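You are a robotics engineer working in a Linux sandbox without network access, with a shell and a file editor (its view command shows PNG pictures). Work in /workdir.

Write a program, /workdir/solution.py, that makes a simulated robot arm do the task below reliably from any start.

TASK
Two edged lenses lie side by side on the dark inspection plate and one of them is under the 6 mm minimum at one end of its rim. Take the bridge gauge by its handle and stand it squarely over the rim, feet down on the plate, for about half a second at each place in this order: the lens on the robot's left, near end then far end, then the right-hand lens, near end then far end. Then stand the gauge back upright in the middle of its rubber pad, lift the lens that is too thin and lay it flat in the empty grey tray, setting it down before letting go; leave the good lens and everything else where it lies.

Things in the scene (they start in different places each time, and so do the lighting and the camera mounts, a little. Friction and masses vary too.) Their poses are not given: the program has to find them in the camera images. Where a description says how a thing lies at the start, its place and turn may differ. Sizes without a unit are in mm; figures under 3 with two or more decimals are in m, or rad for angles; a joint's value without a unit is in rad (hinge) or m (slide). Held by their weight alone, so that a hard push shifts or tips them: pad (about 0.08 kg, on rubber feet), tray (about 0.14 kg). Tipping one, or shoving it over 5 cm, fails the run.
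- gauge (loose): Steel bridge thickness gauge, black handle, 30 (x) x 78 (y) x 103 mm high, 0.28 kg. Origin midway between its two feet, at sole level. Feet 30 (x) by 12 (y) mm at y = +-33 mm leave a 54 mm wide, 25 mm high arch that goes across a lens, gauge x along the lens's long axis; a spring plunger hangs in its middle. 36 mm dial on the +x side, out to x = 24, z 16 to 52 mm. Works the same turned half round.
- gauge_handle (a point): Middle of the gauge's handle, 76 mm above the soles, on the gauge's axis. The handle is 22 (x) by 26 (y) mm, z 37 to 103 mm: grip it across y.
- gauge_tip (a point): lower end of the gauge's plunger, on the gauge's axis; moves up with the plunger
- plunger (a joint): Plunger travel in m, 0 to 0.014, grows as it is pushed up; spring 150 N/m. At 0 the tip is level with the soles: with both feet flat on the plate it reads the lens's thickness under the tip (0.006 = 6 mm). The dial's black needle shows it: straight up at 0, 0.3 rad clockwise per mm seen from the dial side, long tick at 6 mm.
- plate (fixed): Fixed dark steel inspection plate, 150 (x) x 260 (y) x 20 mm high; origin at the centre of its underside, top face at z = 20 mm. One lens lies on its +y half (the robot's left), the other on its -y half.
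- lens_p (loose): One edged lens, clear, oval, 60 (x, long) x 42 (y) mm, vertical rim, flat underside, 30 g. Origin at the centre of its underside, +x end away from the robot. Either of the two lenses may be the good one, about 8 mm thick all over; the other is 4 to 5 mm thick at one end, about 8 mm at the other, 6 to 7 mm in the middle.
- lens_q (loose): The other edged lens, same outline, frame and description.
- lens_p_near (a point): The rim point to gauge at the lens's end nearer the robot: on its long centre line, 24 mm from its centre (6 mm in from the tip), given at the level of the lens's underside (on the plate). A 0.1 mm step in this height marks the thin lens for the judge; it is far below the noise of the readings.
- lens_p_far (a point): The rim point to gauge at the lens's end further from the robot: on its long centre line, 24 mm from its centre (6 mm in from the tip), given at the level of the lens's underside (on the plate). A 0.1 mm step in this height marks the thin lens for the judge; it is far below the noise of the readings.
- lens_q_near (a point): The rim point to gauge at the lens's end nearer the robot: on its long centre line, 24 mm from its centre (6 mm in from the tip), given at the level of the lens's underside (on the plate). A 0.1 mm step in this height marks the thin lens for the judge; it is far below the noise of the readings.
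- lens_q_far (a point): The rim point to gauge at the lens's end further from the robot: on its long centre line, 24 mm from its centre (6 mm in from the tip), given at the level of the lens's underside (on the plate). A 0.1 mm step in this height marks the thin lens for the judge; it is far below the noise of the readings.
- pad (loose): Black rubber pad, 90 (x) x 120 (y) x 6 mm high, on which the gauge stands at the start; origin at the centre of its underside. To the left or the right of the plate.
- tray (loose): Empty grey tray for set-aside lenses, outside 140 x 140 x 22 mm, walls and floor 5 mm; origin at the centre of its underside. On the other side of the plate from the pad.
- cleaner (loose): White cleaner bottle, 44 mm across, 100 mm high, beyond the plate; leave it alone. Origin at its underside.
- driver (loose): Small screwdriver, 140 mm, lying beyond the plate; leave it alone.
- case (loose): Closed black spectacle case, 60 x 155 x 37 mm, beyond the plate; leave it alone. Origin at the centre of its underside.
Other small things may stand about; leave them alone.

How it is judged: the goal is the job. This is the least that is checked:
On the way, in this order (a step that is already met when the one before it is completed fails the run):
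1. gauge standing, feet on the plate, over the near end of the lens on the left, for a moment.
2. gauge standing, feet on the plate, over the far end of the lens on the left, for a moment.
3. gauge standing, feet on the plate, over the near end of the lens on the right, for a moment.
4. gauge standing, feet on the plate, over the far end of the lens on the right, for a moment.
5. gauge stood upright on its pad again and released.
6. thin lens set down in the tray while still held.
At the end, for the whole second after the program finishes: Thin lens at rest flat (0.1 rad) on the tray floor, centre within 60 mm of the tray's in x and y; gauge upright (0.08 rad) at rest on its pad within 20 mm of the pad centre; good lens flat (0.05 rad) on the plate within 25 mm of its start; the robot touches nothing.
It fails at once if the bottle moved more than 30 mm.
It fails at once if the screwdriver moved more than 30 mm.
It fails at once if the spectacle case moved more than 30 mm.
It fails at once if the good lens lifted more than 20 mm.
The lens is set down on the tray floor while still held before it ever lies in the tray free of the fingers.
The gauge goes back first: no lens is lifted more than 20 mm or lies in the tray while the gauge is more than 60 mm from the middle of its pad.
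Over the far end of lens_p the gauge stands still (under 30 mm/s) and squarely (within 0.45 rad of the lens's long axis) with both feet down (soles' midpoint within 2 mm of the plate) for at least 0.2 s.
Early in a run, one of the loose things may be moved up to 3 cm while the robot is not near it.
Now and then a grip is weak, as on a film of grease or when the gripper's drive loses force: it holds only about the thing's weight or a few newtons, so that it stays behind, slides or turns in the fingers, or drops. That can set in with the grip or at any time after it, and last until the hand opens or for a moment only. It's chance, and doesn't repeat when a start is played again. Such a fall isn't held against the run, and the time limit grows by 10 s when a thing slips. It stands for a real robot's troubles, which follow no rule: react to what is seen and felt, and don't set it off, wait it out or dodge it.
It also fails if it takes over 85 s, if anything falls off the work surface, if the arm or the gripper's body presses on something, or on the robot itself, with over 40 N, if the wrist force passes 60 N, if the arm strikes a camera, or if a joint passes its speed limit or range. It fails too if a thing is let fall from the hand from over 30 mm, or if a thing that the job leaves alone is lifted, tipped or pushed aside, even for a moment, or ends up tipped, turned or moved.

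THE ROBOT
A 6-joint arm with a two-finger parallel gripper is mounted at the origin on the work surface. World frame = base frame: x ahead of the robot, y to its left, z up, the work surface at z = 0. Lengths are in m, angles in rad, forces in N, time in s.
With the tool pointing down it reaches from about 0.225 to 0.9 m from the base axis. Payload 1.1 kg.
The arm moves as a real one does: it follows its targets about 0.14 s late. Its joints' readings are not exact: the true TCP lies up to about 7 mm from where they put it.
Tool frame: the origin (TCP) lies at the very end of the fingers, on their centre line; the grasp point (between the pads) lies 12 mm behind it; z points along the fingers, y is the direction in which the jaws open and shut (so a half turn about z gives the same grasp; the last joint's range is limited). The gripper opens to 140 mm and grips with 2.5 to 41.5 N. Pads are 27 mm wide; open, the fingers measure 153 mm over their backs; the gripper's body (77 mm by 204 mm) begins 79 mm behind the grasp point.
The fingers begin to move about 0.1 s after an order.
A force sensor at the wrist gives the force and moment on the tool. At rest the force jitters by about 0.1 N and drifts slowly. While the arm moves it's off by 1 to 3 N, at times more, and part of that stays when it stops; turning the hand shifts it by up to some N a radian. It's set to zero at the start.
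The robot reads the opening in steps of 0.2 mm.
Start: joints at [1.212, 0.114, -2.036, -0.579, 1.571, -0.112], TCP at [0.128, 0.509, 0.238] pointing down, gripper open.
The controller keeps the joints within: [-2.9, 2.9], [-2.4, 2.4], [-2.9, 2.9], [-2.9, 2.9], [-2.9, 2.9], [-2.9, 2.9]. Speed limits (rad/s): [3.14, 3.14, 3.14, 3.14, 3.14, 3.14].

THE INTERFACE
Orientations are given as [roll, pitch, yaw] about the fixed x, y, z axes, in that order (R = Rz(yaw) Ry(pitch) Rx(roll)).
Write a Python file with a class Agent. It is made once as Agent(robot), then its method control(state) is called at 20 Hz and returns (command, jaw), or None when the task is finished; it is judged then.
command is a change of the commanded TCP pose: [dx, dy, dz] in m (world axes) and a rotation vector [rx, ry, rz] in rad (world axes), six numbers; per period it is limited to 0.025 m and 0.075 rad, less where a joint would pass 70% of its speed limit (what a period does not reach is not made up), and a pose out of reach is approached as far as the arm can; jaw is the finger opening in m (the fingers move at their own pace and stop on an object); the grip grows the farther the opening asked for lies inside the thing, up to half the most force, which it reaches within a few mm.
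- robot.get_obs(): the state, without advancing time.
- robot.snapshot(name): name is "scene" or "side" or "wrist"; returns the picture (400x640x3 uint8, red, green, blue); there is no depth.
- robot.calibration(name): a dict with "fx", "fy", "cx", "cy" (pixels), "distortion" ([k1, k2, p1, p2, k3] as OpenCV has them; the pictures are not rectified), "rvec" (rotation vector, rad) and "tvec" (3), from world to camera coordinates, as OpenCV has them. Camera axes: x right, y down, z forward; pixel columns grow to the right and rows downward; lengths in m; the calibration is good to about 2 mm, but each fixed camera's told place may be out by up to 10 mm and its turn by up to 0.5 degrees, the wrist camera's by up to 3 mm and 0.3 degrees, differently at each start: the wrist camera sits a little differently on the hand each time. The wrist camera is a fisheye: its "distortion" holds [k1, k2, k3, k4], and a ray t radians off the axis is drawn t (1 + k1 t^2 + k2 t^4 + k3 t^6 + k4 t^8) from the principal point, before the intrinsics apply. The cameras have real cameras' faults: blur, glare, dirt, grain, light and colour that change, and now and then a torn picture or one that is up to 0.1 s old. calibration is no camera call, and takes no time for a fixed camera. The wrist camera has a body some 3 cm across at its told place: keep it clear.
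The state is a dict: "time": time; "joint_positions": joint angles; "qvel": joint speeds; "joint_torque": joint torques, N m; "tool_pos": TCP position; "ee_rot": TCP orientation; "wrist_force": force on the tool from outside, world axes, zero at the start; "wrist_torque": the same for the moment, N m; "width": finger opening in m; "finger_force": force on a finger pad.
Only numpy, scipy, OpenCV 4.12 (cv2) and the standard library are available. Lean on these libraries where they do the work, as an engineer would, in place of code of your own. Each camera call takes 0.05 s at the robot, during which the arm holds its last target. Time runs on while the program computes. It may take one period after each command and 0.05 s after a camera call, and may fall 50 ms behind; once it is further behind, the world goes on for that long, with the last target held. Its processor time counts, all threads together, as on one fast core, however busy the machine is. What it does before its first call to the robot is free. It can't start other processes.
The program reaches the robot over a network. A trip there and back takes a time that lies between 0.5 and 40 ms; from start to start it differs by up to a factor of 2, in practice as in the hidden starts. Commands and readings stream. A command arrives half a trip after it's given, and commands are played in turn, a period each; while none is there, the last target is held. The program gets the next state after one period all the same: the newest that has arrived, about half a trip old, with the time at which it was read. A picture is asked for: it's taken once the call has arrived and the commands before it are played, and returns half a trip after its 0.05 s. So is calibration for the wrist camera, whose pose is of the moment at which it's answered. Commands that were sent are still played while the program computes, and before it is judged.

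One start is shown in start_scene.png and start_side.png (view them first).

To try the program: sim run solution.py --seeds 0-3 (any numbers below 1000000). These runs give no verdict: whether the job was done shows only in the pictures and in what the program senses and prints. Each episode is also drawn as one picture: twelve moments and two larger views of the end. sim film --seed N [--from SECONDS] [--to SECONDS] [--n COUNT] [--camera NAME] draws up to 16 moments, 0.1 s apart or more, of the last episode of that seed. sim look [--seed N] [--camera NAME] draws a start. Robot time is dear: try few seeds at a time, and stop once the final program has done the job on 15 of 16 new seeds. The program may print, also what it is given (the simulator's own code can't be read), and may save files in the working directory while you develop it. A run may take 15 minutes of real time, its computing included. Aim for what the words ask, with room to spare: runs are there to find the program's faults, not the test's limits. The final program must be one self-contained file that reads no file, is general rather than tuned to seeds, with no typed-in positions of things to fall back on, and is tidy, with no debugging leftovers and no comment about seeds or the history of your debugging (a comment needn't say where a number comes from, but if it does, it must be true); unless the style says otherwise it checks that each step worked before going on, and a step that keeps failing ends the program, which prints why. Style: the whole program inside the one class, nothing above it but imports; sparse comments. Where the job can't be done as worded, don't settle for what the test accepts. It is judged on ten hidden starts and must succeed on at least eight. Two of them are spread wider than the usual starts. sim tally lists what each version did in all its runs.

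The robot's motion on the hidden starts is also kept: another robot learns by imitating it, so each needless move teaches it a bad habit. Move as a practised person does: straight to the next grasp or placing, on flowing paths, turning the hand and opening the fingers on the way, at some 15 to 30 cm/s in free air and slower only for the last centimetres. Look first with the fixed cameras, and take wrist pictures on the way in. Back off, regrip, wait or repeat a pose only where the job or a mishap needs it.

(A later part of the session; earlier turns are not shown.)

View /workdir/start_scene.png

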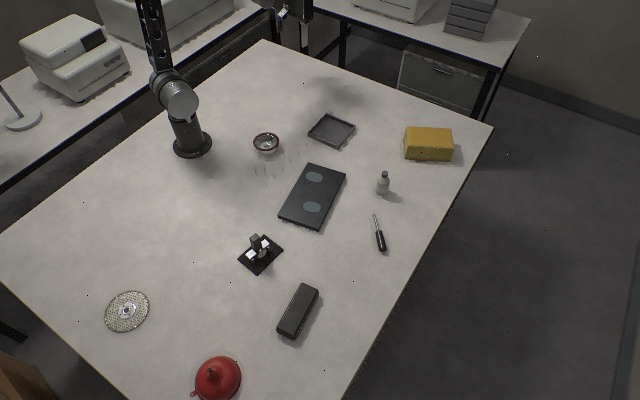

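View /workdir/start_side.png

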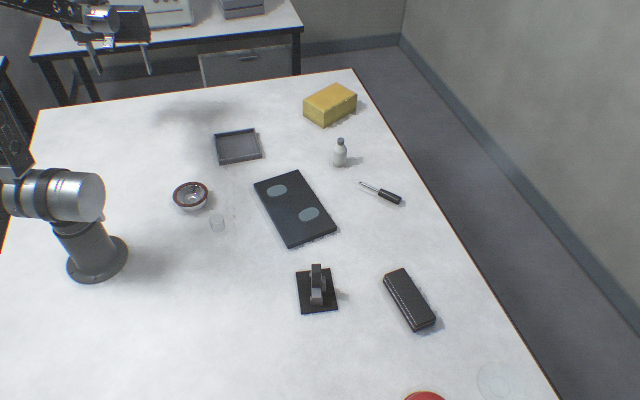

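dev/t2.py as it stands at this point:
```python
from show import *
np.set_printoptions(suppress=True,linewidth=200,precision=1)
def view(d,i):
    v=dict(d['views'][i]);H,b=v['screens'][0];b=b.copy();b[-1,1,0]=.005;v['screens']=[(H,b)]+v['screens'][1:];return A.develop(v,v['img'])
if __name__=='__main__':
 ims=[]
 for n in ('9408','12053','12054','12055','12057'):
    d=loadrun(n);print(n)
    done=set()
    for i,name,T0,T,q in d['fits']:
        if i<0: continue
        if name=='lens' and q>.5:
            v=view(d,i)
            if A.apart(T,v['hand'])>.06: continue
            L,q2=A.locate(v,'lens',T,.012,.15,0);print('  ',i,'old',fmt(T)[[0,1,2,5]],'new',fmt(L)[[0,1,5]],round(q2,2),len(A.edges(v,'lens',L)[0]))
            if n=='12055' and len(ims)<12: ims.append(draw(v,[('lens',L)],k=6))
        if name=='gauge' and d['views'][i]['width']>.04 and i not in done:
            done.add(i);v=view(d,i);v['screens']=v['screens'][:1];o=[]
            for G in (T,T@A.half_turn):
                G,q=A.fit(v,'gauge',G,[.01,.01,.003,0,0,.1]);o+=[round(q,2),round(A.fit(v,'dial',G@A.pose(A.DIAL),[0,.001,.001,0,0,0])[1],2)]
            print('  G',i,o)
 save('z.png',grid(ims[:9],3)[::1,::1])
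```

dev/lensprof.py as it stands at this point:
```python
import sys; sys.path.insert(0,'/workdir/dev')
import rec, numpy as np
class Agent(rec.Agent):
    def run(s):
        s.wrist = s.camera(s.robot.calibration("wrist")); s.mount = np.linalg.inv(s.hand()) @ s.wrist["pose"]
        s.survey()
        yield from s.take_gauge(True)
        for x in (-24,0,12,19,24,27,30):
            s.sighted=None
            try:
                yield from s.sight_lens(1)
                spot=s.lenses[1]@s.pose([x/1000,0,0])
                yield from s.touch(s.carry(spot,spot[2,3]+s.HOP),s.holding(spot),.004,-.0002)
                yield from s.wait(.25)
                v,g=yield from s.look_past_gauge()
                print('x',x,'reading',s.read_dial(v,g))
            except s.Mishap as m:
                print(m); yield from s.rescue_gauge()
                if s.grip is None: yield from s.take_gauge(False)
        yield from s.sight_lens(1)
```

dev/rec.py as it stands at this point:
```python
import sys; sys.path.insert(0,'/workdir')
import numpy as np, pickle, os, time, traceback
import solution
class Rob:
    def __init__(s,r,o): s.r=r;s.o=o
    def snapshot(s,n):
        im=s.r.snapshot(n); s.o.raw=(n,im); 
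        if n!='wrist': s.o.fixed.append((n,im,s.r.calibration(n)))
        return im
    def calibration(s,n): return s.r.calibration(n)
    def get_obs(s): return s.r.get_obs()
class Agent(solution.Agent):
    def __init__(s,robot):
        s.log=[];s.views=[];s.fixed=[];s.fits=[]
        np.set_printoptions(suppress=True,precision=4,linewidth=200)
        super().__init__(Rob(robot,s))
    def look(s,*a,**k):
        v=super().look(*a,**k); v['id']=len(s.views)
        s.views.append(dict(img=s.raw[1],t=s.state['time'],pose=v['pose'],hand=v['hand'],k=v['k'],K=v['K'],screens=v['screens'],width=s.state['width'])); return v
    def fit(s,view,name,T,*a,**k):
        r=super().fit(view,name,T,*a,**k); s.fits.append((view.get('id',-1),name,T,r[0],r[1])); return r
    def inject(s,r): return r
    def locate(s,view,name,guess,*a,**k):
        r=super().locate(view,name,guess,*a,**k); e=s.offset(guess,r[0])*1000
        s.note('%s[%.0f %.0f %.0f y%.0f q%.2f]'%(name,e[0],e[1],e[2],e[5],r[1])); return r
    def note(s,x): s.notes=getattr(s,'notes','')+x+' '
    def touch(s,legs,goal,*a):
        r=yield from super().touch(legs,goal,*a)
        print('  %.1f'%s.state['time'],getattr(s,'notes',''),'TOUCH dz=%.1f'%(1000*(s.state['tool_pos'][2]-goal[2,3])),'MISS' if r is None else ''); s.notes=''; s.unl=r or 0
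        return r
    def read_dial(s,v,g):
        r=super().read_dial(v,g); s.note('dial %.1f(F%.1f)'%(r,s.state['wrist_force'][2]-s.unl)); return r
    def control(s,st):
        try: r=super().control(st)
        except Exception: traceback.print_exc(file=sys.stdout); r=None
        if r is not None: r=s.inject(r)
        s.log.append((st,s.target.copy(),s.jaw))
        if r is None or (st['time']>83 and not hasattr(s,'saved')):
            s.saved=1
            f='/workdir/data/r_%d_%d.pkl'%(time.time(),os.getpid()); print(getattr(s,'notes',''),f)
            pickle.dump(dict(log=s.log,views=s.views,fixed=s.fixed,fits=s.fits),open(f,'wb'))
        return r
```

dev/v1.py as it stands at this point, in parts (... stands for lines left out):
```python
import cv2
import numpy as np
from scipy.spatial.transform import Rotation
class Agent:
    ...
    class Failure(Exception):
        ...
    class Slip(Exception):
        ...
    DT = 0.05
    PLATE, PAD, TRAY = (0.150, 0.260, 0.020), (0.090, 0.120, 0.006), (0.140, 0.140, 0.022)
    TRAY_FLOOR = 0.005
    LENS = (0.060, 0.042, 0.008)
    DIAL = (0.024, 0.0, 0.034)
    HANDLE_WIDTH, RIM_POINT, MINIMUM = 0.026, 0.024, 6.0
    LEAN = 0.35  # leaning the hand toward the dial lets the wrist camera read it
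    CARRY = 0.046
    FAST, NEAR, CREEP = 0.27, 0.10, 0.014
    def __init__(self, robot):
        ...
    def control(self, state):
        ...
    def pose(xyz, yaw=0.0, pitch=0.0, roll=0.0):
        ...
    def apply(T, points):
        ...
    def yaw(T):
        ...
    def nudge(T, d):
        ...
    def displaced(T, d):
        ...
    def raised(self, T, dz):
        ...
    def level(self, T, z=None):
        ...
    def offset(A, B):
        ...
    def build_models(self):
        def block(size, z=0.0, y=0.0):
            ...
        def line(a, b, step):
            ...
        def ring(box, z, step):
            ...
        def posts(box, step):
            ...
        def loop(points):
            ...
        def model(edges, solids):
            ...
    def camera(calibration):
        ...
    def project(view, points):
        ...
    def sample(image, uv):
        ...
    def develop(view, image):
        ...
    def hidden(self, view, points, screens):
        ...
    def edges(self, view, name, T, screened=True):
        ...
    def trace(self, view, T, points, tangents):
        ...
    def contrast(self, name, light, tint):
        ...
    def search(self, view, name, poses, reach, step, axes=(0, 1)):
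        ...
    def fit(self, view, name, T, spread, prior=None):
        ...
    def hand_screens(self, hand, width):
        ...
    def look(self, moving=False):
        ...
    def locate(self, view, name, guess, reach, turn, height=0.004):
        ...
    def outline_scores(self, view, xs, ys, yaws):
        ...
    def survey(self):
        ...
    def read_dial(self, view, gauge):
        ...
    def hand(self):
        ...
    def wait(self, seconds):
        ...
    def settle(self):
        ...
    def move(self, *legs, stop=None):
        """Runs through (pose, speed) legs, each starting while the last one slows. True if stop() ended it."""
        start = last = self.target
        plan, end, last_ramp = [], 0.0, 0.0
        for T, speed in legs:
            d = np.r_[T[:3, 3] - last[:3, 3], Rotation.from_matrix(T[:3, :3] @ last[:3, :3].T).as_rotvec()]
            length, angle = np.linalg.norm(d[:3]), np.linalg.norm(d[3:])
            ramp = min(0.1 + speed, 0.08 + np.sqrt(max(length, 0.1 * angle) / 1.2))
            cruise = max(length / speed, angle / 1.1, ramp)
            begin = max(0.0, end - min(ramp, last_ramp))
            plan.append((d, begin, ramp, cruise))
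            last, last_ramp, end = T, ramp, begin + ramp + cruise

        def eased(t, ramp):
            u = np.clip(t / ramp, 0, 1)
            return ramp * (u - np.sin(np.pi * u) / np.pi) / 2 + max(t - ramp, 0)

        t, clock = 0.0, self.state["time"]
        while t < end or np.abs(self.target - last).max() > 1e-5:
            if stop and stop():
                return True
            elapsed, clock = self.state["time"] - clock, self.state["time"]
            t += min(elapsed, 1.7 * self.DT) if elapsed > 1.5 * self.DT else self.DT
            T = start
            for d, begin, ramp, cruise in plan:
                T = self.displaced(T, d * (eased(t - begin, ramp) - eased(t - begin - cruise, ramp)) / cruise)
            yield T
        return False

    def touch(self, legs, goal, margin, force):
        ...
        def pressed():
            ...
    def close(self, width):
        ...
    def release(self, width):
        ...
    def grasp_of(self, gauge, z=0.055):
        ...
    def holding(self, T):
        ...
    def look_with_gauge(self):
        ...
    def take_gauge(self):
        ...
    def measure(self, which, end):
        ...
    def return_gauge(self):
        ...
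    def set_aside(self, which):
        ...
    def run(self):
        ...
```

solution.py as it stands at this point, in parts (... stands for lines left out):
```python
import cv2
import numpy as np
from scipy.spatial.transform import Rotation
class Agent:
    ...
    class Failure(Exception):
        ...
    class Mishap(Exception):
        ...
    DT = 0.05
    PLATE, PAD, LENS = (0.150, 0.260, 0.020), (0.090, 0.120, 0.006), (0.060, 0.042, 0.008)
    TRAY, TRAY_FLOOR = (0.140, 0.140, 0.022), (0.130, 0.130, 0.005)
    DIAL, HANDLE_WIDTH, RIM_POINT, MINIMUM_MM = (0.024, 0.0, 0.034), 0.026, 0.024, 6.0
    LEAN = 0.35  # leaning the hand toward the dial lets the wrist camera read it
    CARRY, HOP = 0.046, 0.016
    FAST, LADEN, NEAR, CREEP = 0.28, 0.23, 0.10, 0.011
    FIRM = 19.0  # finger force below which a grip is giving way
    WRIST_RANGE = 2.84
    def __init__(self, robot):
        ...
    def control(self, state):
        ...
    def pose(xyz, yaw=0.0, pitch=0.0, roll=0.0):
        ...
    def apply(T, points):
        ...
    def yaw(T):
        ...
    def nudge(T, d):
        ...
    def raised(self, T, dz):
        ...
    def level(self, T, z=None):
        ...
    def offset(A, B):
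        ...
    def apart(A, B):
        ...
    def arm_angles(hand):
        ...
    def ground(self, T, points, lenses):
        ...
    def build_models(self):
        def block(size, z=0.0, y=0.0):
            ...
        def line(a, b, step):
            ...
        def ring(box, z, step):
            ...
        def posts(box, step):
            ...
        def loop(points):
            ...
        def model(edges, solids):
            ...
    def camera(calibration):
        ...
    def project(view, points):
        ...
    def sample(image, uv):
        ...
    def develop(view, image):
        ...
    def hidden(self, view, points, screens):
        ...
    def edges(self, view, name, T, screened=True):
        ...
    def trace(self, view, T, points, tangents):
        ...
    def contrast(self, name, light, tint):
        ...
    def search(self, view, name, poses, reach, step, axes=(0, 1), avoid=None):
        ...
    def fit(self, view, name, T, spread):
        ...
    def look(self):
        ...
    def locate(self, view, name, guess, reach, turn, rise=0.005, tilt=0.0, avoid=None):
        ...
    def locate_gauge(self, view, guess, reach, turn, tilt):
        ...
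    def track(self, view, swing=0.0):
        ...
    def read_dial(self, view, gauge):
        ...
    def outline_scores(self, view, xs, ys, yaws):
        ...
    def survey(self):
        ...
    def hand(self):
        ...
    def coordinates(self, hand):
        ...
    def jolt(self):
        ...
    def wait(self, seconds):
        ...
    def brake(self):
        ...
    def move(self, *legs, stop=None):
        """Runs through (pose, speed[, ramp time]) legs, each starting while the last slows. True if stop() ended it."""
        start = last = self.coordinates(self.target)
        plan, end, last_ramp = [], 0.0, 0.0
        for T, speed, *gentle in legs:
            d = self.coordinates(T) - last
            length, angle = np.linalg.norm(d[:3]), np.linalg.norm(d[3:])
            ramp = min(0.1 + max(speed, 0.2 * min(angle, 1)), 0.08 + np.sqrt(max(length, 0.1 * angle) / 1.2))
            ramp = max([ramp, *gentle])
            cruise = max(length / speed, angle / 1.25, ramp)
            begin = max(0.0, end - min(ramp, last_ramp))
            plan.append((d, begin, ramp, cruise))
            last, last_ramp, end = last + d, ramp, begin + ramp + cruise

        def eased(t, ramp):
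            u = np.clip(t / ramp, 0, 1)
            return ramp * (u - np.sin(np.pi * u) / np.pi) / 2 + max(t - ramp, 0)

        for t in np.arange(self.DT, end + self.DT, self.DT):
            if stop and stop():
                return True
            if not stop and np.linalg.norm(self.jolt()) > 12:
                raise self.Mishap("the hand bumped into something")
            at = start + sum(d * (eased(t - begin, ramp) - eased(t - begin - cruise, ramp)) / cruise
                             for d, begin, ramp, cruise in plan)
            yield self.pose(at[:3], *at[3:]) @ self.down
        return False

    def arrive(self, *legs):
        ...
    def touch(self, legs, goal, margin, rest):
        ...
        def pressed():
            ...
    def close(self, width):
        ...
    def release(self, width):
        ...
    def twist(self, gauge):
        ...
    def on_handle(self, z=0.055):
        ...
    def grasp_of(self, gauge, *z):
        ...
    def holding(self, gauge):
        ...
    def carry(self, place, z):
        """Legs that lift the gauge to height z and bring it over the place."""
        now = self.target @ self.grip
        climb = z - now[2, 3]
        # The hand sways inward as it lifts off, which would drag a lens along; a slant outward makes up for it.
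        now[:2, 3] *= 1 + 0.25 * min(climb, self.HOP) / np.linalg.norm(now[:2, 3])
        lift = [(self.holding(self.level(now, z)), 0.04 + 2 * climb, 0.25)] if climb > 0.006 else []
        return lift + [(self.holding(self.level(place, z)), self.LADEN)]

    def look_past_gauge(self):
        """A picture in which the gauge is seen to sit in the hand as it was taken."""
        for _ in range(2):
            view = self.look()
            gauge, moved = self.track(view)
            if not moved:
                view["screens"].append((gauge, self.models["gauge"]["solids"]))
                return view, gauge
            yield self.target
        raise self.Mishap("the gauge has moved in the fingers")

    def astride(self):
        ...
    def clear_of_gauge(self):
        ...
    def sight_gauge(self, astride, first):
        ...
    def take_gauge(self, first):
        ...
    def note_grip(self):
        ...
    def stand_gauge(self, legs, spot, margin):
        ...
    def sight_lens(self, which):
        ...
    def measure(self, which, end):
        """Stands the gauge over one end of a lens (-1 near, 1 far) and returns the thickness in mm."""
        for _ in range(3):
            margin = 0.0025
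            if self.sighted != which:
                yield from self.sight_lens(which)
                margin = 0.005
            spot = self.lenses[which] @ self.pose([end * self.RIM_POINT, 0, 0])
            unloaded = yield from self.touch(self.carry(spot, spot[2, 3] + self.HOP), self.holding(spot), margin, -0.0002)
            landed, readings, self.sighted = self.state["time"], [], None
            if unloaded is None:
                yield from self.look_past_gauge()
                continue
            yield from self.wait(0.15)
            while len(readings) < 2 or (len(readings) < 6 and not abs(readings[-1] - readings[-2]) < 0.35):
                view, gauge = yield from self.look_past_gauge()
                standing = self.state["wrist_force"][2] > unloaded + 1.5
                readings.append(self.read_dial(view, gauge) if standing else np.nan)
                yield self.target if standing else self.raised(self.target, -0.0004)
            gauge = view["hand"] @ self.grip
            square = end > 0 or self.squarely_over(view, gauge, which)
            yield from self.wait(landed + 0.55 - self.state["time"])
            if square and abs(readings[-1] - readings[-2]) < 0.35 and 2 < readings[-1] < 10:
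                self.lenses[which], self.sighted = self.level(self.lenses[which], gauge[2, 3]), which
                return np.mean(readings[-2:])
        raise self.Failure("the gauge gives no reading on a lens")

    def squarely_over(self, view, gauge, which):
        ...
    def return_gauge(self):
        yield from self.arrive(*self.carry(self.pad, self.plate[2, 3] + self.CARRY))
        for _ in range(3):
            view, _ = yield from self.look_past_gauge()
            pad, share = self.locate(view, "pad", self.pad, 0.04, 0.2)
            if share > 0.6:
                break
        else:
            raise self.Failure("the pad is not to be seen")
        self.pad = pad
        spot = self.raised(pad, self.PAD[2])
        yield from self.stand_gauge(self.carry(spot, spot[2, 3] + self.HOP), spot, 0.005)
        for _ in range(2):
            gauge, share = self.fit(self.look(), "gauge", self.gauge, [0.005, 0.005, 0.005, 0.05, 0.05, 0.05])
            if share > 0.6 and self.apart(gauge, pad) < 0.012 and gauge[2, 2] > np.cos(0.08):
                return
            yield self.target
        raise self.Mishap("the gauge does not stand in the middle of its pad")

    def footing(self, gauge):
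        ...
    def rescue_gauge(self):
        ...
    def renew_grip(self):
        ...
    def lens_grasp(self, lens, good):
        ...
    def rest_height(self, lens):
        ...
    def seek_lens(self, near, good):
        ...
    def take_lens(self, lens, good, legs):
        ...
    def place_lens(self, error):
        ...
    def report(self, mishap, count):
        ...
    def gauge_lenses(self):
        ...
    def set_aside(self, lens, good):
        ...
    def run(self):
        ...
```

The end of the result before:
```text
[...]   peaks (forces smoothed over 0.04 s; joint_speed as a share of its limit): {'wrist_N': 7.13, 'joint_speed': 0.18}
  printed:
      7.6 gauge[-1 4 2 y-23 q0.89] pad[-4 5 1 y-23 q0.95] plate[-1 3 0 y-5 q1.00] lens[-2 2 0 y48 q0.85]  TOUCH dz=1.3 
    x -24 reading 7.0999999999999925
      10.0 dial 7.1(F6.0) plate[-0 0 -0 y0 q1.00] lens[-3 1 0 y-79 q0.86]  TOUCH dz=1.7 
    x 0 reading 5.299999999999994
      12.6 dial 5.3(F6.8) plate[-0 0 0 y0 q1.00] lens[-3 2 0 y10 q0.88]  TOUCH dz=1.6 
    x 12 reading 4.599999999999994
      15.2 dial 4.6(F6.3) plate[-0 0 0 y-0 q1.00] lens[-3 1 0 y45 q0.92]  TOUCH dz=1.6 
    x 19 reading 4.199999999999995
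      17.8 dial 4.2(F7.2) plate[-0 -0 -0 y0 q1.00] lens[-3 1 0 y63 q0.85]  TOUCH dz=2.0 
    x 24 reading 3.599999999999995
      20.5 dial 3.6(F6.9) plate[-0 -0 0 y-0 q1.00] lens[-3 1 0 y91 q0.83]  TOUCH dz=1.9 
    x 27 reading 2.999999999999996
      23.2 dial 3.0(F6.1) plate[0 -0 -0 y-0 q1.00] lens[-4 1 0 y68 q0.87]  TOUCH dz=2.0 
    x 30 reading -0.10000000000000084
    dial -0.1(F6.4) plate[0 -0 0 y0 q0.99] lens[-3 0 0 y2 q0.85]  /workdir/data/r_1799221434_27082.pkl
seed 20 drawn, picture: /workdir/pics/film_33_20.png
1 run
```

```bash
cd /workdir/dev; cat > t5.py <<'E'
from t2 import *
import sys
def ik(H):
    q1,q6=A.arm_angles(H);W=H[:3,3]-.233*H[:3,2];r=np.array([np.cos(q1),np.sin(q1),0]);z=H[:3,2]
    c=np.arctan2(-z[2],z@r)
    R=W@r-.1538*np.sin(c);Z=W[2]-.2455-.1538*np.cos(c)
    k=np.arccos((R*R+Z*Z-.4367**2-.3802**2)/(2*.4367*.3802))
    a=np.arctan2(R,Z)-np.arctan2(.3802*np.sin(k),.4367+.3802*np.cos(k))
    return np.array([q1,a,-k,c-a-k])
n,a,b=sys.argv[1],float(sys.argv[2]),float(sys.argv[3])
d=loadrun(n);L=[l for l in d['log'] if a<l[0]['time']<b];p0=L[0][0]['tool_pos'].copy();q0=L[0][0]['joint_positions'][:4]
for l in L:
  s=l[0];print('%.2f'%s['time'],(s['tool_pos']-p0)*1000,(l[1][:3,3]-p0)*1000,'q',1000*(s['joint_positions'][:4]-q0),'cmd',1000*(ik(l[1])-q0),s['joint_torque'][1:4],s['wrist_force'][2].round(1))
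E
python3 t5.py 27082 9.7 11.1; echo; python3 t5.py 20194 12.2 13.6
```

```text
9.72 [0. 0. 0.] [ 0.3  0.2 -2.5] q [0. 0. 0. 0.] cmd [ 0.4  4.7 -1.6 -7.5] [-19.2   8.   -2.3] -2.9
9.78 [ 0.1  0.  -0.7] [ 0.3  0.2 -3. ] q [ 0.   1.2 -0.6 -2.3] cmd [ 0.4  5.8 -2.  -8.9] [-18.2   8.   -2.4] -2.5
9.82 [ 0.2  0.  -1.2] [ 0.3  0.2 -3.6] q [ 0.1  2.1 -1.1 -4.2] cmd [  0.4   6.8  -2.3 -10.3] [-17.6   7.8  -2.3] -2.5
9.88 [ 0.2  0.1 -1.6] [ 0.3  0.2 -4.1] q [ 0.2  3.  -1.5 -5.9] cmd [  0.4   7.8  -2.7 -11.7] [-17.3   7.8  -2.3] -2.6
9.93 [ 0.3  0.1 -2.1] [ 0.3  0.2 -2.3] q [ 0.2  4.  -1.9 -7.4] cmd [ 0.4  4.5 -1.5 -7.2] [-17.2   7.7  -2.3] 1.0
9.97 [ 0.8 -0.1 -2.2] [ 0.3  0.2 -2.3] q [ 0.3  4.4 -1.9 -9.5] cmd [ 0.4  4.5 -1.5 -7.2] [-14.6   7.   -2. ] 3.8
10.03 [ 1.1 -0.1 -2.2] [ 0.3  0.2 -2.3] q [  0.3   4.7  -1.8 -10.7] cmd [ 0.4  4.5 -1.5 -7.2] [-15.9   7.1  -1.7] 3.9
10.07 [ 1.1 -0.1 -2.2] [ 0.3  0.2 -2.3] q [  0.3   4.7  -1.8 -10.7] cmd [ 0.4  4.5 -1.5 -7.2] [-17.5   7.1  -1.3] 3.5
10.12 [ 1.1 -0.1 -2.2] [ 0.3  0.2 -2.3] q [  0.3   4.7  -1.8 -10.7] cmd [ 0.4  4.5 -1.5 -7.2] [-17.9   7.1  -0.9] 3.8
10.18 [ 1.  -0.1 -2.2] [ 0.3  0.2 -2.3] q [  0.3   4.7  -1.8 -10.5] cmd [ 0.4  4.5 -1.5 -7.2] [-17.9   7.   -0.7] 3.2
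10.22 [ 1.  -0.1 -2.2] [ 0.4  0.2 -2.2] q [  0.3   4.7  -1.7 -10.3] cmd [ 0.4  4.2 -1.4 -6.8] [-17.9   6.8  -0.6] 3.4
10.34 [ 0.9 -0.1 -2.2] [ 0.5  0.2 -1.2] q [ 0.3  4.6 -1.7 -9.5] cmd [ 0.4  2.7 -0.3 -4.2] [-17.7   6.6  -0.4] 4.5
10.39 [ 0.7 -0.1 -2.2] [0.8 0.1 1.1] q [ 0.3  4.5 -1.7 -9.1] cmd [ 0.4 -1.1  2.2  2.1] [-17.8   6.5  -0.4] 4.3
10.44 [ 0.5 -0.  -2.2] [1.4 0.  4.7] q [ 0.3  4.4 -1.7 -8.3] cmd [ 0.5 -6.9  6.2 11.9] [-18.9   6.8  -0.3] 3.6
10.49 [-0.   0.2 -2.1] [ 2.  -0.1  9.1] q [ 0.3  3.8 -1.7 -5.8] cmd [  0.5 -13.9  11.3  24. ] [-21.1   7.9  -0.6] 1.2
10.54 [-1.2  0.8 -1.8] [ 2.7 -0.3 13.7] q [ 0.3  2.4 -1.7 -0.1] cmd [  0.6 -21.1  16.6  36.5] [-24.6  10.   -1.2] -3.4
10.59 [-2.3  1.1 -0.5] [ 2.9 -0.5 18. ] q [ 0.3 -0.7 -0.8  7.9] cmd [  0.4 -28.3  20.6  47.7] [-26.4  11.5  -1.5] -3.2
10.64 [-2.1  1.1  2.5] [ 1.5 -0.9 21.4] q [ 0.3 -5.7  2.4 16.9] cmd [ -0.8 -36.4  19.2  54.3] [-25.6  11.4  -1.5] -4.7
10.69 [-0.9  0.8  6.9] [-2.2 -1.5 23.3] q [  0.3 -12.4   7.4  27. ] cmd [ -3.5 -46.   10.3  54.5] [-24.2  10.6  -1.5] -4.4
10.74 [ 0.4  0.4 11.8] [-8.2 -2.3 24. ] q [  0.3 -20.   12.6  36.8] cmd [ -7.7 -56.9  -5.9  48.8] [-23.1   9.2  -1.4] -3.1
10.79 [ 1.   0.1 16.5] [-15.5  -3.3  24.1] q [  0.3 -28.4  15.3  44.5] cmd [-12.7 -69.  -26.   39.9] [-22.8   7.7  -1.4] -3.3
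10.84 [ 0.3 -0.2 20.4] [-22.8  -4.3  24.1] q [ -0.3 -37.4  13.6  48.7] cmd [-17.9 -80.8 -46.1  30.9] [-23.1   5.1  -1.5] -2.5
10.89 [-2.8 -0.8 23. ] [-28.8  -5.1  24.1] q [ -2.7 -47.5   5.6  48.8] cmd [-22.4 -90.7 -62.7  23.6] [-22.5   4.5  -2.1] -2.5
10.94 [-8.7 -1.6 23.9] [-32.8  -5.7  24.1] q [ -6.5 -58.4  -9.1  45.9] cmd [-25.3 -97.2 -73.6  18.7] [-21.8   6.3  -2.4] -3.3
10.99 [-15.8  -2.4  24.1] [-34.7  -5.9  23.7] q [-11.2 -69.7 -27.3  40. ] cmd [-26.7 -99.5 -79.   15.4] [-20.4   8.2  -2.4] -4.4
11.04 [-22.8  -3.1  24. ] [-35.1  -6.   22.5] q [-15.8 -80.4 -45.2  33.7] cmd [-27.1 -97.9 -81.1  11.6] [-18.3   9.5  -2.5] -4.6
11.09 [-28.4  -3.9  24. ] [-35.1  -6.   21. ] q [-19.9 -89.4 -60.2  27.8] cmd [-27.1 -95.  -82.4   7.5] [-15.8  10.2  -2.5] -4.3

12.22 [0. 0. 0.] [ 0.   0.1 -2.4] q [0. 0. 0. 0.] cmd [ 0.1  4.9 -1.1 -5.7] [-16.5   7.5  -2.3] -2.8
12.28 [-0.   0.  -0.6] [ 0.   0.1 -3. ] q [ 0.   1.1 -0.4 -1.5] cmd [ 0.1  6.  -1.5 -7.1] [-16.5   7.4  -2.3] -2.3
12.32 [-0.   0.  -1.2] [ 0.   0.1 -3.5] q [ 0.   2.3 -0.8 -3. ] cmd [ 0.1  7.1 -1.8 -8.6] [-16.5   7.4  -2.3] -2.3
12.38 [-0.   0.  -1.8] [ 0.   0.1 -4.1] q [ 0.   3.4 -1.2 -4.5] cmd [  0.1   8.2  -2.2 -10. ] [-16.5   7.3  -2.2] -1.3
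12.43 [ 0.4 -0.1 -1.9] [ 0.   0.1 -2.7] q [ 0.2  4.  -1.1 -6.5] cmd [ 0.1  5.3 -1.3 -6.3] [-13.6   6.6  -1.9] 4.5
12.47 [ 0.8 -0.2 -1.9] [ 0.   0.1 -2.7] q [ 0.2  4.5 -1.1 -8.2] cmd [ 0.1  5.3 -1.3 -6.3] [-12.2   6.2  -1.9] 6.5
12.53 [ 1.1 -0.3 -1.9] [ 0.   0.1 -2.7] q [ 0.3  4.7 -1.  -9.4] cmd [ 0.1  5.3 -1.3 -6.3] [-13.3   6.4  -1.6] 7.4
12.57 [ 1.1 -0.3 -1.9] [ 0.   0.1 -2.7] q [ 0.3  4.7 -1.  -9.4] cmd [ 0.1  5.3 -1.3 -6.3] [-14.9   6.5  -1.4] 7.5
12.62 [ 1.1 -0.3 -1.9] [ 0.   0.1 -2.7] q [ 0.3  4.7 -1.  -9.4] cmd [ 0.1  5.3 -1.3 -6.3] [-15.4   6.6  -1.3] 7.5
12.73 [ 1.1 -0.3 -1.9] [ 0.   0.1 -2.7] q [ 0.3  4.7 -1.  -9.4] cmd [ 0.1  5.3 -1.3 -6.3] [-15.5   6.6  -1.2] 7.5
12.85 [ 1.1 -0.3 -1.9] [ 0.   0.1 -2.7] q [ 0.3  4.7 -1.  -9.4] cmd [ 0.1  5.3 -1.3 -6.3] [-15.5   6.6  -1.1] 7.3
12.90 [ 1.1 -0.3 -1.9] [ 0.   0.1 -2.7] q [ 0.3  4.7 -1.  -9.4] cmd [ 0.1  5.3 -1.3 -6.3] [-15.5   6.6  -1.1] 7.6
12.95 [ 1.1 -0.3 -1.9] [ 0.   0.1 -2.7] q [ 0.3  4.7 -1.  -9.4] cmd [ 0.1  5.3 -1.3 -6.3] [-15.5   6.6  -1.1] 7.7
13.00 [ 1.1 -0.3 -1.9] [ 0.   0.1 -2.6] q [ 0.3  4.7 -1.  -9.4] cmd [ 0.1  5.2 -1.2 -6.1] [-15.5   6.6  -1.1] 7.5
13.05 [ 1.1 -0.3 -1.9] [ 0.   0.1 -2.2] q [ 0.3  4.7 -1.  -9.4] cmd [ 0.1  4.4 -1.  -5. ] [-15.5   6.6  -1.1] 7.6
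13.10 [ 1.1 -0.3 -1.9] [ 0.   0.1 -1.1] q [ 0.3  4.7 -1.  -9.4] cmd [ 0.1  2.3 -0.3 -2.3] [-15.7   6.7  -1.1] 7.6
13.15 [ 1.1 -0.3 -1.9] [0.  0.1 0.6] q [ 0.3  4.7 -1.  -9.4] cmd [ 0.1 -1.1  0.8  2.3] [-16.4   6.8  -1. ] 6.6
13.20 [ 1.  -0.3 -1.9] [0.  0.1 3. ] q [ 0.2  4.6 -1.1 -9.3] cmd [ 0.1 -5.8  2.4  8.6] [-18.5   7.1  -0.7] 1.9
13.25 [ 0.6 -0.1 -1.9] [0.  0.1 5.7] q [ 0.2  4.1 -1.1 -7.3] cmd [  0.1 -11.1   4.3  15.7] [-20.9   7.7  -0.7] 0.8
13.30 [-0.5  0.4 -1.6] [0.1 0.1 8.4] q [ 0.2  2.7 -1.3 -2.2] cmd [  0.1 -16.3   6.3  23. ] [-23.1   8.7  -1.3] -2.8
13.35 [-1.6  0.7 -0.6] [ 0.9  0.3 10.8] q [ 0.2 -0.2 -1.3  3.7] cmd [  0.9 -19.7  10.2  30.4] [-23.8   9.9  -1.4] -3.3
13.40 [-2.   0.9  1.3] [ 3.5  1.  12.6] q [ 0.2 -4.4 -0.6  9.7] cmd [  3.2 -19.1  18.5  38.5] [-22.9  10.3  -1.5] -3.4
13.45 [-1.9  0.8  3.9] [ 8.3  2.2 13.6] q [ 0.2 -9.5  1.3 16.4] cmd [  7.5 -13.6  32.6  47.7] [-20.8  10.5  -1.5] -3.1
13.50 [-1.1  0.8  6.8] [15.2  4.  14. ] q [  0.6 -14.2   4.7  23.5] cmd [13.5 -3.7 51.8 58.1] [-18.   11.   -1.5] -3.1
13.55 [0.7 0.9 9.5] [23.3  6.  14.1] q [  1.8 -16.8  10.7  31.1] cmd [20.4  8.8 74.4 69.3] [-15.1  11.7  -1.5] -3.0
```

```bash
cd /workdir; cat > dev/lensprof.py <<'E'
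import sys; sys.path.insert(0,'/workdir/dev')
import rec, numpy as np, cv2
class Agent(rec.Agent):
    kick=(0,0,0)
    def carry(s,place,z):
        now = s.target @ s.grip
        climb = z - now[2, 3]
        if climb<0.006: return [(s.holding(s.level(place, z)), s.LADEN)]
        a=s.arm_angles(s.target)[0];r=np.array([np.cos(a),np.sin(a),0]);n=np.array([-r[1],r[0],0])
        K=s.target.copy();K[:3,:3]=cv2.Rodrigues(-n*s.kick[2]*1e-3)[0]@K[:3,:3];K[:3,3]+=r*s.kick[0]*1e-3;K[2,3]+=s.kick[1]*1e-3
        return [(K,.04),(s.raised(K,climb-s.kick[1]*1e-3),.04+2*climb),(s.holding(s.level(place, z)), s.LADEN)]
    def run(s):
        s.wrist = s.camera(s.robot.calibration("wrist")); s.mount = np.linalg.inv(s.hand()) @ s.wrist["pose"]
        s.survey()
        yield from s.take_gauge(True)
        for x,k in ((-24,(0,0,0)),(-24,(3,3,8)),(24,(2,2,5)),(-27,(4,4,11)),(27,(3,1.5,0)),(-29,(3,3,4)),(29,(4,3,8)),(-31,(3,3,8)),(31,(3,3,8))):
            s.sighted=None
            try:
                yield from s.sight_lens(0)
                spot=s.lenses[0]@s.pose([x/1000,0,0])
                yield from s.touch(s.carry(spot,spot[2,3]+s.HOP),s.holding(spot),.004,-.0002)
                yield from s.wait(.25)
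                v,g=yield from s.look_past_gauge()
                print('x',x,'reading',s.read_dial(v,g),'next kick',k); s.kick=k
            except s.Mishap as m:
                print(m); yield from s.rescue_gauge()
                if s.grip is None: yield from s.take_gauge(False)
        yield from s.sight_lens(0)
E
sed -i "s/\[%.0f %.0f %.0f y/[%.1f %.1f %.1f y/" dev/rec.py; sim run dev/lensprof.py --seeds 20
```

```text
seed 20: ran (29.97 s, 0.37 s of it while the program computed)
  peaks (forces smoothed over 0.04 s; joint_speed as a share of its limit): {'wrist_N': 9.49, 'joint_speed': 0.18}
  printed:
      7.0 gauge[-2.0 3.9 0.5 y-17 q0.89] pad[-3.9 4.8 1.0 y-23 q0.94] plate[-2.8 3.1 0.1 y-5 q1.00] lens[-1.2 1.0 0.0 y-21 q0.97]  TOUCH dz=1.7 
    x -24 reading 7.699999999999993 next kick (0, 0, 0)
      9.3 dial 7.7(F7.5) plate[-0.4 0.1 -0.3 y-0 q1.00] lens[-1.6 -0.1 0.0 y-0 q0.98]  TOUCH dz=2.0 
    x -24 reading 7.699999999999993 next kick (3, 3, 8)
      11.8 dial 7.7(F6.6) plate[-0.1 0.0 0.1 y-0 q0.99] lens[0.1 0.0 0.0 y1 q1.00]  TOUCH dz=2.3 
    x 24 reading 7.499999999999993 next kick (2, 2, 5)
      14.4 dial 7.5(F5.7) plate[-0.2 -0.1 0.2 y-0 q0.99] lens[-0.1 0.0 0.0 y-1 q1.00]  TOUCH dz=1.7 
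    x -27 reading 7.5999999999999925 next kick (4, 4, 11)
      16.9 dial 7.6(F7.6) plate[0.2 0.1 -0.1 y0 q0.99] lens[0.1 0.0 0.0 y-5 q0.97]  TOUCH dz=2.1 
    x 27 reading -9.251858538542972e-16 next kick (3, 1.5, 0)
      19.4 dial -0.0(F7.0) plate[-0.3 0.0 -0.3 y-0 q0.99] lens[-8.2 -0.5 0.0 y-46 q0.98]  TOUCH dz=2.0 
    x -29 reading 7.499999999999993 next kick (3, 3, 4)
      22.0 dial 7.5(F8.0) plate[0.2 -0.0 0.3 y-0 q1.00] lens[2.1 0.2 0.0 y-5 q0.97]  TOUCH dz=2.1 
    x 29 reading -9.251858538542972e-16 next kick (4, 3, 8)
      24.5 dial -0.0(F6.9) plate[-0.1 0.1 -0.2 y1 q1.00] lens[-5.6 0.0 0.0 y-15 q0.95]  TOUCH dz=1.9 
    x -31 reading 0.09999999999999898 next kick (3, 3, 8)
      27.0 dial 0.1(F9.2) plate[0.2 -0.1 -0.1 y-0 q1.00] lens[3.7 -0.1 0.0 y-6 q0.95]  TOUCH dz=2.4 
    x 31 reading -9.251858538542972e-16 next kick (3, 3, 8)
    dial -0.0(F8.2) plate[-0.3 0.1 -0.1 y-0 q1.00] lens[-2.1 -0.4 0.0 y-22 q0.97]  /workdir/data/r_1799221515_28582.pkl
seed 20 drawn, picture: /workdir/pics/film_34_20.png
1 run
```

```bash
cd /workdir; python3 - <<'E'
s=open('solution.py').read()
def rep(a,b):
    global s
    assert s.count(a)==1,(s.count(a),a)
    s=s.replace(a,b)
a=s.index("        now = self.target @ self.grip\n        climb");b=s.index("    def look_past_gauge")
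s=s[:a]+'''        across = self.holding(self.level(place, z)), self.LADEN
        climb = z - (self.target @ self.grip)[2, 3]
        if climb < 0.006:
            return [across]
        # Shoulder and elbow stick as they reverse; without this lead the plunger would drag a lens inward.
        bearing = self.pose(self.target[:3, 3], self.arm_angles(self.target)[0])
        lead = bearing @ self.pose([0.0027, 0, 0.003], 0, -0.007) @ np.linalg.inv(bearing) @ self.target
        return [(lead, 0.04), (self.raised(lead, climb - 0.003), 0.04 + 2 * climb), across]

'''+s[b:]
rep("speed[, ramp time]) legs, each starting while the last slows","speed) legs, each starting while the last one slows")
rep("for T, speed, *gentle in legs:","for T, speed in legs:")
rep("            ramp = max([ramp, *gentle])\n","")
rep('''        for _ in range(3):
            margin = 0.0025''','''        for attempt in range(3):
            margin = 0.0025''')
rep('''            spot = self.lenses[which] @ self.pose([end * self.RIM_POINT, 0, 0])
''','''            # The gauge yields a millimetre outward as it is pressed down, and must not slide off the tip.
            spot = self.lenses[which] @ self.pose([end * (self.RIM_POINT - 0.0005 - 0.001 * attempt) - 0.001, 0, 0])
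''')
open('solution.py','w').write(s)
E
sim run dev/rec.py --seeds 22-27
```

```text
seed 22: ran (29.87 s, 0.33 s of it while the program computed)
  peaks (forces smoothed over 0.04 s; joint_speed as a share of its limit): {'wrist_N': 18.76, 'joint_speed': 0.3}
  printed:
      9.2 gauge[2.6 -8.9 -1.5 y26 q0.93] pad[3.5 -7.2 -0.8 y-58 q1.00] plate[9.6 -8.0 1.2 y-55 q0.94] lens[-7.2 -1.7 0.0 y82 q0.87]  TOUCH dz=0.4 
      11.2 dial 7.4(F6.7) dial 7.6(F6.1) lens[-1.2 -0.9 0.0 y115 q0.79] lens[-0.6 0.2 0.0 y-26 q0.92]  TOUCH dz=0.3 
      14.7 dial 7.4(F7.4) dial 7.4(F7.2) plate[0.7 -0.9 -0.2 y9 q0.86] lens[0.6 1.5 0.0 y-8 q0.86]  TOUCH dz=0.1 
      16.8 dial 6.8(F6.2) dial 7.0(F6.7) lens[-0.4 -0.1 0.0 y-20 q0.82]  TOUCH dz=0.2 
      20.2 dial 3.8(F5.8) dial 3.7(F6.3) pad[-0.8 0.3 0.4 y-1 q1.00]  TOUCH dz=1.1 
    Near and far end in mm: left 7.5, 7.4; right 6.9, 3.7.
      23.3 lens[-3.0 0.8 0.0 y-8 q0.86]  TOUCH dz=3.2 
      27.4 tray[28.0 -17.7 0.7 y-56 q0.99]  TOUCH dz=-0.5 
    The right lens lies in the tray.
    lens[-1.0 8.3 0.0 y12 q0.89]  /workdir/data/r_1799221573_30145.pkl
seed 23: ran (30.05 s, 0.35 s of it while the program computed)
  peaks (forces smoothed over 0.04 s; joint_speed as a share of its limit): {'wrist_N': 14.19, 'joint_speed': 0.2}
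  printed:
      7.2 gauge[6.4 -8.3 2.0 y42 q0.90] pad[8.1 -6.1 2.6 y11 q1.00] plate[10.0 -1.6 0.5 y30 q1.00] lens[0.2 3.0 0.0 y91 q0.81]  TOUCH dz=1.5 
      9.2 dial 7.2(F6.4) dial 7.2(F6.0) lens[-5.7 -3.0 0.0 y-35 q0.97] lens[-0.1 -0.0 0.0 y-26 q0.86]  TOUCH dz=0.2 
      12.5 dial 3.6(F6.2) dial 3.7(F6.2) plate[3.3 -0.1 0.1 y4 q0.82] lens[-2.4 1.4 0.0 y-5 q0.92]  TOUCH dz=-0.3 
      14.5 dial 7.6(F6.8) dial 7.6(F6.5) lens[-0.2 0.2 0.0 y-25 q0.96]  TOUCH dz=0.3 
      19.3 dial 7.4(F5.5) dial 7.5(F6.3) pad[0.3 0.0 0.9 y-1 q0.97]  TOUCH dz=1.2 
    Near and far end in mm: left 7.2, 3.6; right 7.6, 7.4.
      23.4 lens[-6.4 -0.7 0.0 y-3 q0.88]  TOUCH dz=-0.7 
      27.6 tray[19.1 -16.2 -2.1 y-7 q0.92]  TOUCH dz=0.4 
    The left lens lies in the tray.
    lens[-0.6 9.0 -0.0 y5 q0.89]  /workdir/data/r_1799221574_30144.pkl
seed 24: ran (28.63 s, 0.33 s of it while the program computed)
  peaks (forces smoothed over 0.04 s; joint_speed as a share of its limit): {'wrist_N': 25.94, 'joint_speed': 0.49}
  printed:
      8.0 gauge[-5.6 -8.5 -3.0 y-134 q0.90] pad[-0.2 7.3 -2.3 y14 q0.99] plate[2.2 8.5 -0.7 y-11 q1.00] lens[-2.2 -0.0 0.0 y68 q0.84]  TOUCH dz=1.9 
      10.0 dial 6.8(F8.1) dial 6.8(F8.0) lens[-0.8 -4.8 0.0 y46 q0.94] lens[0.8 -0.0 0.0 y-18 q0.80]  TOUCH dz=0.3 
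      13.1 dial 3.8(F8.7) dial 3.8(F8.3) plate[3.8 0.2 0.5 y1 q0.75] lens[-3.0 1.6 0.0 y12 q0.92]  TOUCH dz=-0.2 
      15.0 dial 7.4(F10.8) dial 7.6(F10.5) lens[-0.4 -0.1 0.0 y0 q0.94]  TOUCH dz=0.3 
      19.2 dial 7.5(F8.6) dial 7.6(F8.5) pad[0.3 4.5 0.8 y3 q0.97]  TOUCH dz=1.9 
    Near and far end in mm: left 6.8, 3.8; right 7.5, 7.5.
      22.7 lens[-4.1 1.2 0.0 y-2 q0.87]  TOUCH dz=3.4 
      26.2 tray[-8.7 -25.2 0.4 y-55 q0.92]  TOUCH dz=0.8 
    The left lens lies in the tray.
    lens[-0.7 -1.6 0.0 y16 q0.90]  /workdir/data/r_1799221572_30146.pkl
seed 25: ran (27.79 s, 0.37 s of it while the program computed)
  peaks (forces smoothed over 0.04 s; joint_speed as a share of its limit): {'wrist_N': 16.67, 'joint_speed': 0.36}
  printed:
      7.0 gauge[-7.7 0.0 1.3 y96 q0.91] pad[-4.3 -5.6 1.1 y44 q0.99] plate[-0.8 -2.9 -1.0 y33 q1.00] lens[-2.8 1.6 0.0 y113 q0.92]  TOUCH dz=1.9 
      8.9 dial 7.0(F8.2) dial 7.1(F8.2) lens[-5.9 -3.2 0.0 y-42 q0.97] lens[0.4 -0.2 0.0 y-15 q0.82]  TOUCH dz=0.3 
      12.4 dial 3.7(F8.2) dial 3.6(F8.1) plate[2.5 -0.5 1.9 y5 q0.95] lens[-1.2 2.2 -0.0 y6 q0.92]  TOUCH dz=-2.1 
      14.3 dial 7.7(F8.7) dial 7.6(F8.7) lens[-1.2 -0.1 0.0 y-39 q0.96]  TOUCH dz=0.3 
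      18.4 dial 7.6(F8.9) dial 7.6(F8.6) pad[-0.3 2.9 1.1 y-4 q1.00]  TOUCH dz=1.0 
    Near and far end in mm: left 7.0, 3.6; right 7.6, 7.6.
      21.7 lens[-1.3 0.2 -0.0 y-9 q0.89]  TOUCH dz=-0.2 
      25.4 tray[9.2 -12.0 0.3 y-62 q0.95]  TOUCH dz=0.7 
    The left lens lies in the tray.
    lens[-0.9 11.6 -0.0 y27 q0.95]  /workdir/data/r_1799221572_30147.pkl
seed 26: ran (34.84 s, 0.33 s of it while the program computed)
  peaks (forces smoothed over 0.04 s; joint_speed as a share of its limit): {'wrist_N': 21.59, 'joint_speed': 0.27}
  printed:
    8.8 s: the gauge has moved in the fingers.
      10.2 gauge[-9.0 -6.3 0.9 y27 q0.91] pad[-5.0 -9.1 1.9 y9 q0.91]  TOUCH dz=0.7 
      13.5 gauge[-0.3 -0.0 0.4 y6 q0.90] plate[-5.2 -4.0 -0.9 y-33 q1.00] lens[4.7 -2.5 0.0 y-28 q0.94]  TOUCH dz=1.4 
      15.5 dial 7.4(F3.6) dial 7.5(F3.6) lens[1.8 -1.4 -0.0 y119 q0.70] lens[0.2 0.6 0.0 y11 q0.96]  TOUCH dz=0.2 
      19.1 dial 7.5(F3.7) dial 7.5(F3.4) plate[1.9 -0.3 0.5 y-0 q1.00] lens[3.2 -0.8 -0.0 y84 q0.87]  TOUCH dz=-0.5 
      21.1 dial 7.0(F4.1) dial 6.9(F3.0) lens[0.8 -0.1 0.0 y-10 q0.88]  TOUCH dz=0.2 
      25.0 dial 3.7(F3.9) dial 3.7(F3.4) pad[-0.1 0.6 0.8 y2 q0.93]  TOUCH dz=0.9 
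    Near and far end in mm: left 7.4, 7.5; right 6.9, 3.7.
      28.6 lens[-1.5 0.8 -0.0 y10 q0.89]  TOUCH dz=0.7 
      32.4 tray[18.2 9.5 2.4 y-21 q0.99]  TOUCH dz=0.7 
    The right lens lies in the tray.
    lens[-1.9 9.5 -0.0 y2 q0.92]  /workdir/data/r_1799221616_1543.pkl
seed 27: ran (29.4 s, 0.31 s of it while the program computed)
  peaks (forces smoothed over 0.04 s; joint_speed as a share of its limit): {'wrist_N': 14.8, 'joint_speed': 0.56}
  printed:
      8.7 gauge[-4.3 2.7 -2.3 y-44 q0.88] pad[2.3 -1.2 -1.1 y-60 q0.97] plate[3.4 -3.5 -0.0 y14 q0.78] lens[-5.8 -1.2 0.0 y136 q0.89]  TOUCH dz=2.5 
      10.7 dial 6.8(F5.7) dial 6.9(F5.8) lens[-5.2 -4.2 0.0 y-12 q0.97] lens[1.1 -0.0 0.0 y-21 q0.88]  TOUCH dz=0.3 
      14.0 dial 3.5(F5.9) dial 3.5(F5.8) plate[-1.1 0.3 0.2 y3 q0.96] lens[1.9 0.8 -0.0 y3 q0.87]  TOUCH dz=-0.4 
      16.0 dial 7.3(F7.8) dial 7.3(F7.7) lens[-0.5 0.0 0.0 y-12 q0.90]  TOUCH dz=0.3 
      20.1 dial 7.3(F6.9) dial 7.2(F6.3) pad[-3.3 -2.6 1.4 y-0 q0.98]  TOUCH dz=1.7 
    Near and far end in mm: left 6.8, 3.5; right 7.3, 7.2.
      23.5 lens[-0.4 -0.4 0.0 y-15 q0.87]  TOUCH dz=2.3 
      27.0 tray[6.1 -27.0 0.8 y-53 q0.97]  TOUCH dz=1.2 
    The left lens lies in the tray.
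    lens[-0.8 7.3 -0.0 y-0 q0.94]  /workdir/data/r_1799221607_1599.pkl
seed 22 drawn, picture: /workdir/pics/film_40_22.png
seed 23 drawn, picture: /workdir/pics/film_40_23.png
seed 24 drawn, picture: /workdir/pics/film_40_24.png
seed 25 drawn, picture: /workdir/pics/film_40_25.png
seed 26 drawn, picture: /workdir/pics/film_40_26.png
seed 27 drawn, picture: /workdir/pics/film_40_27.png
6 run
```

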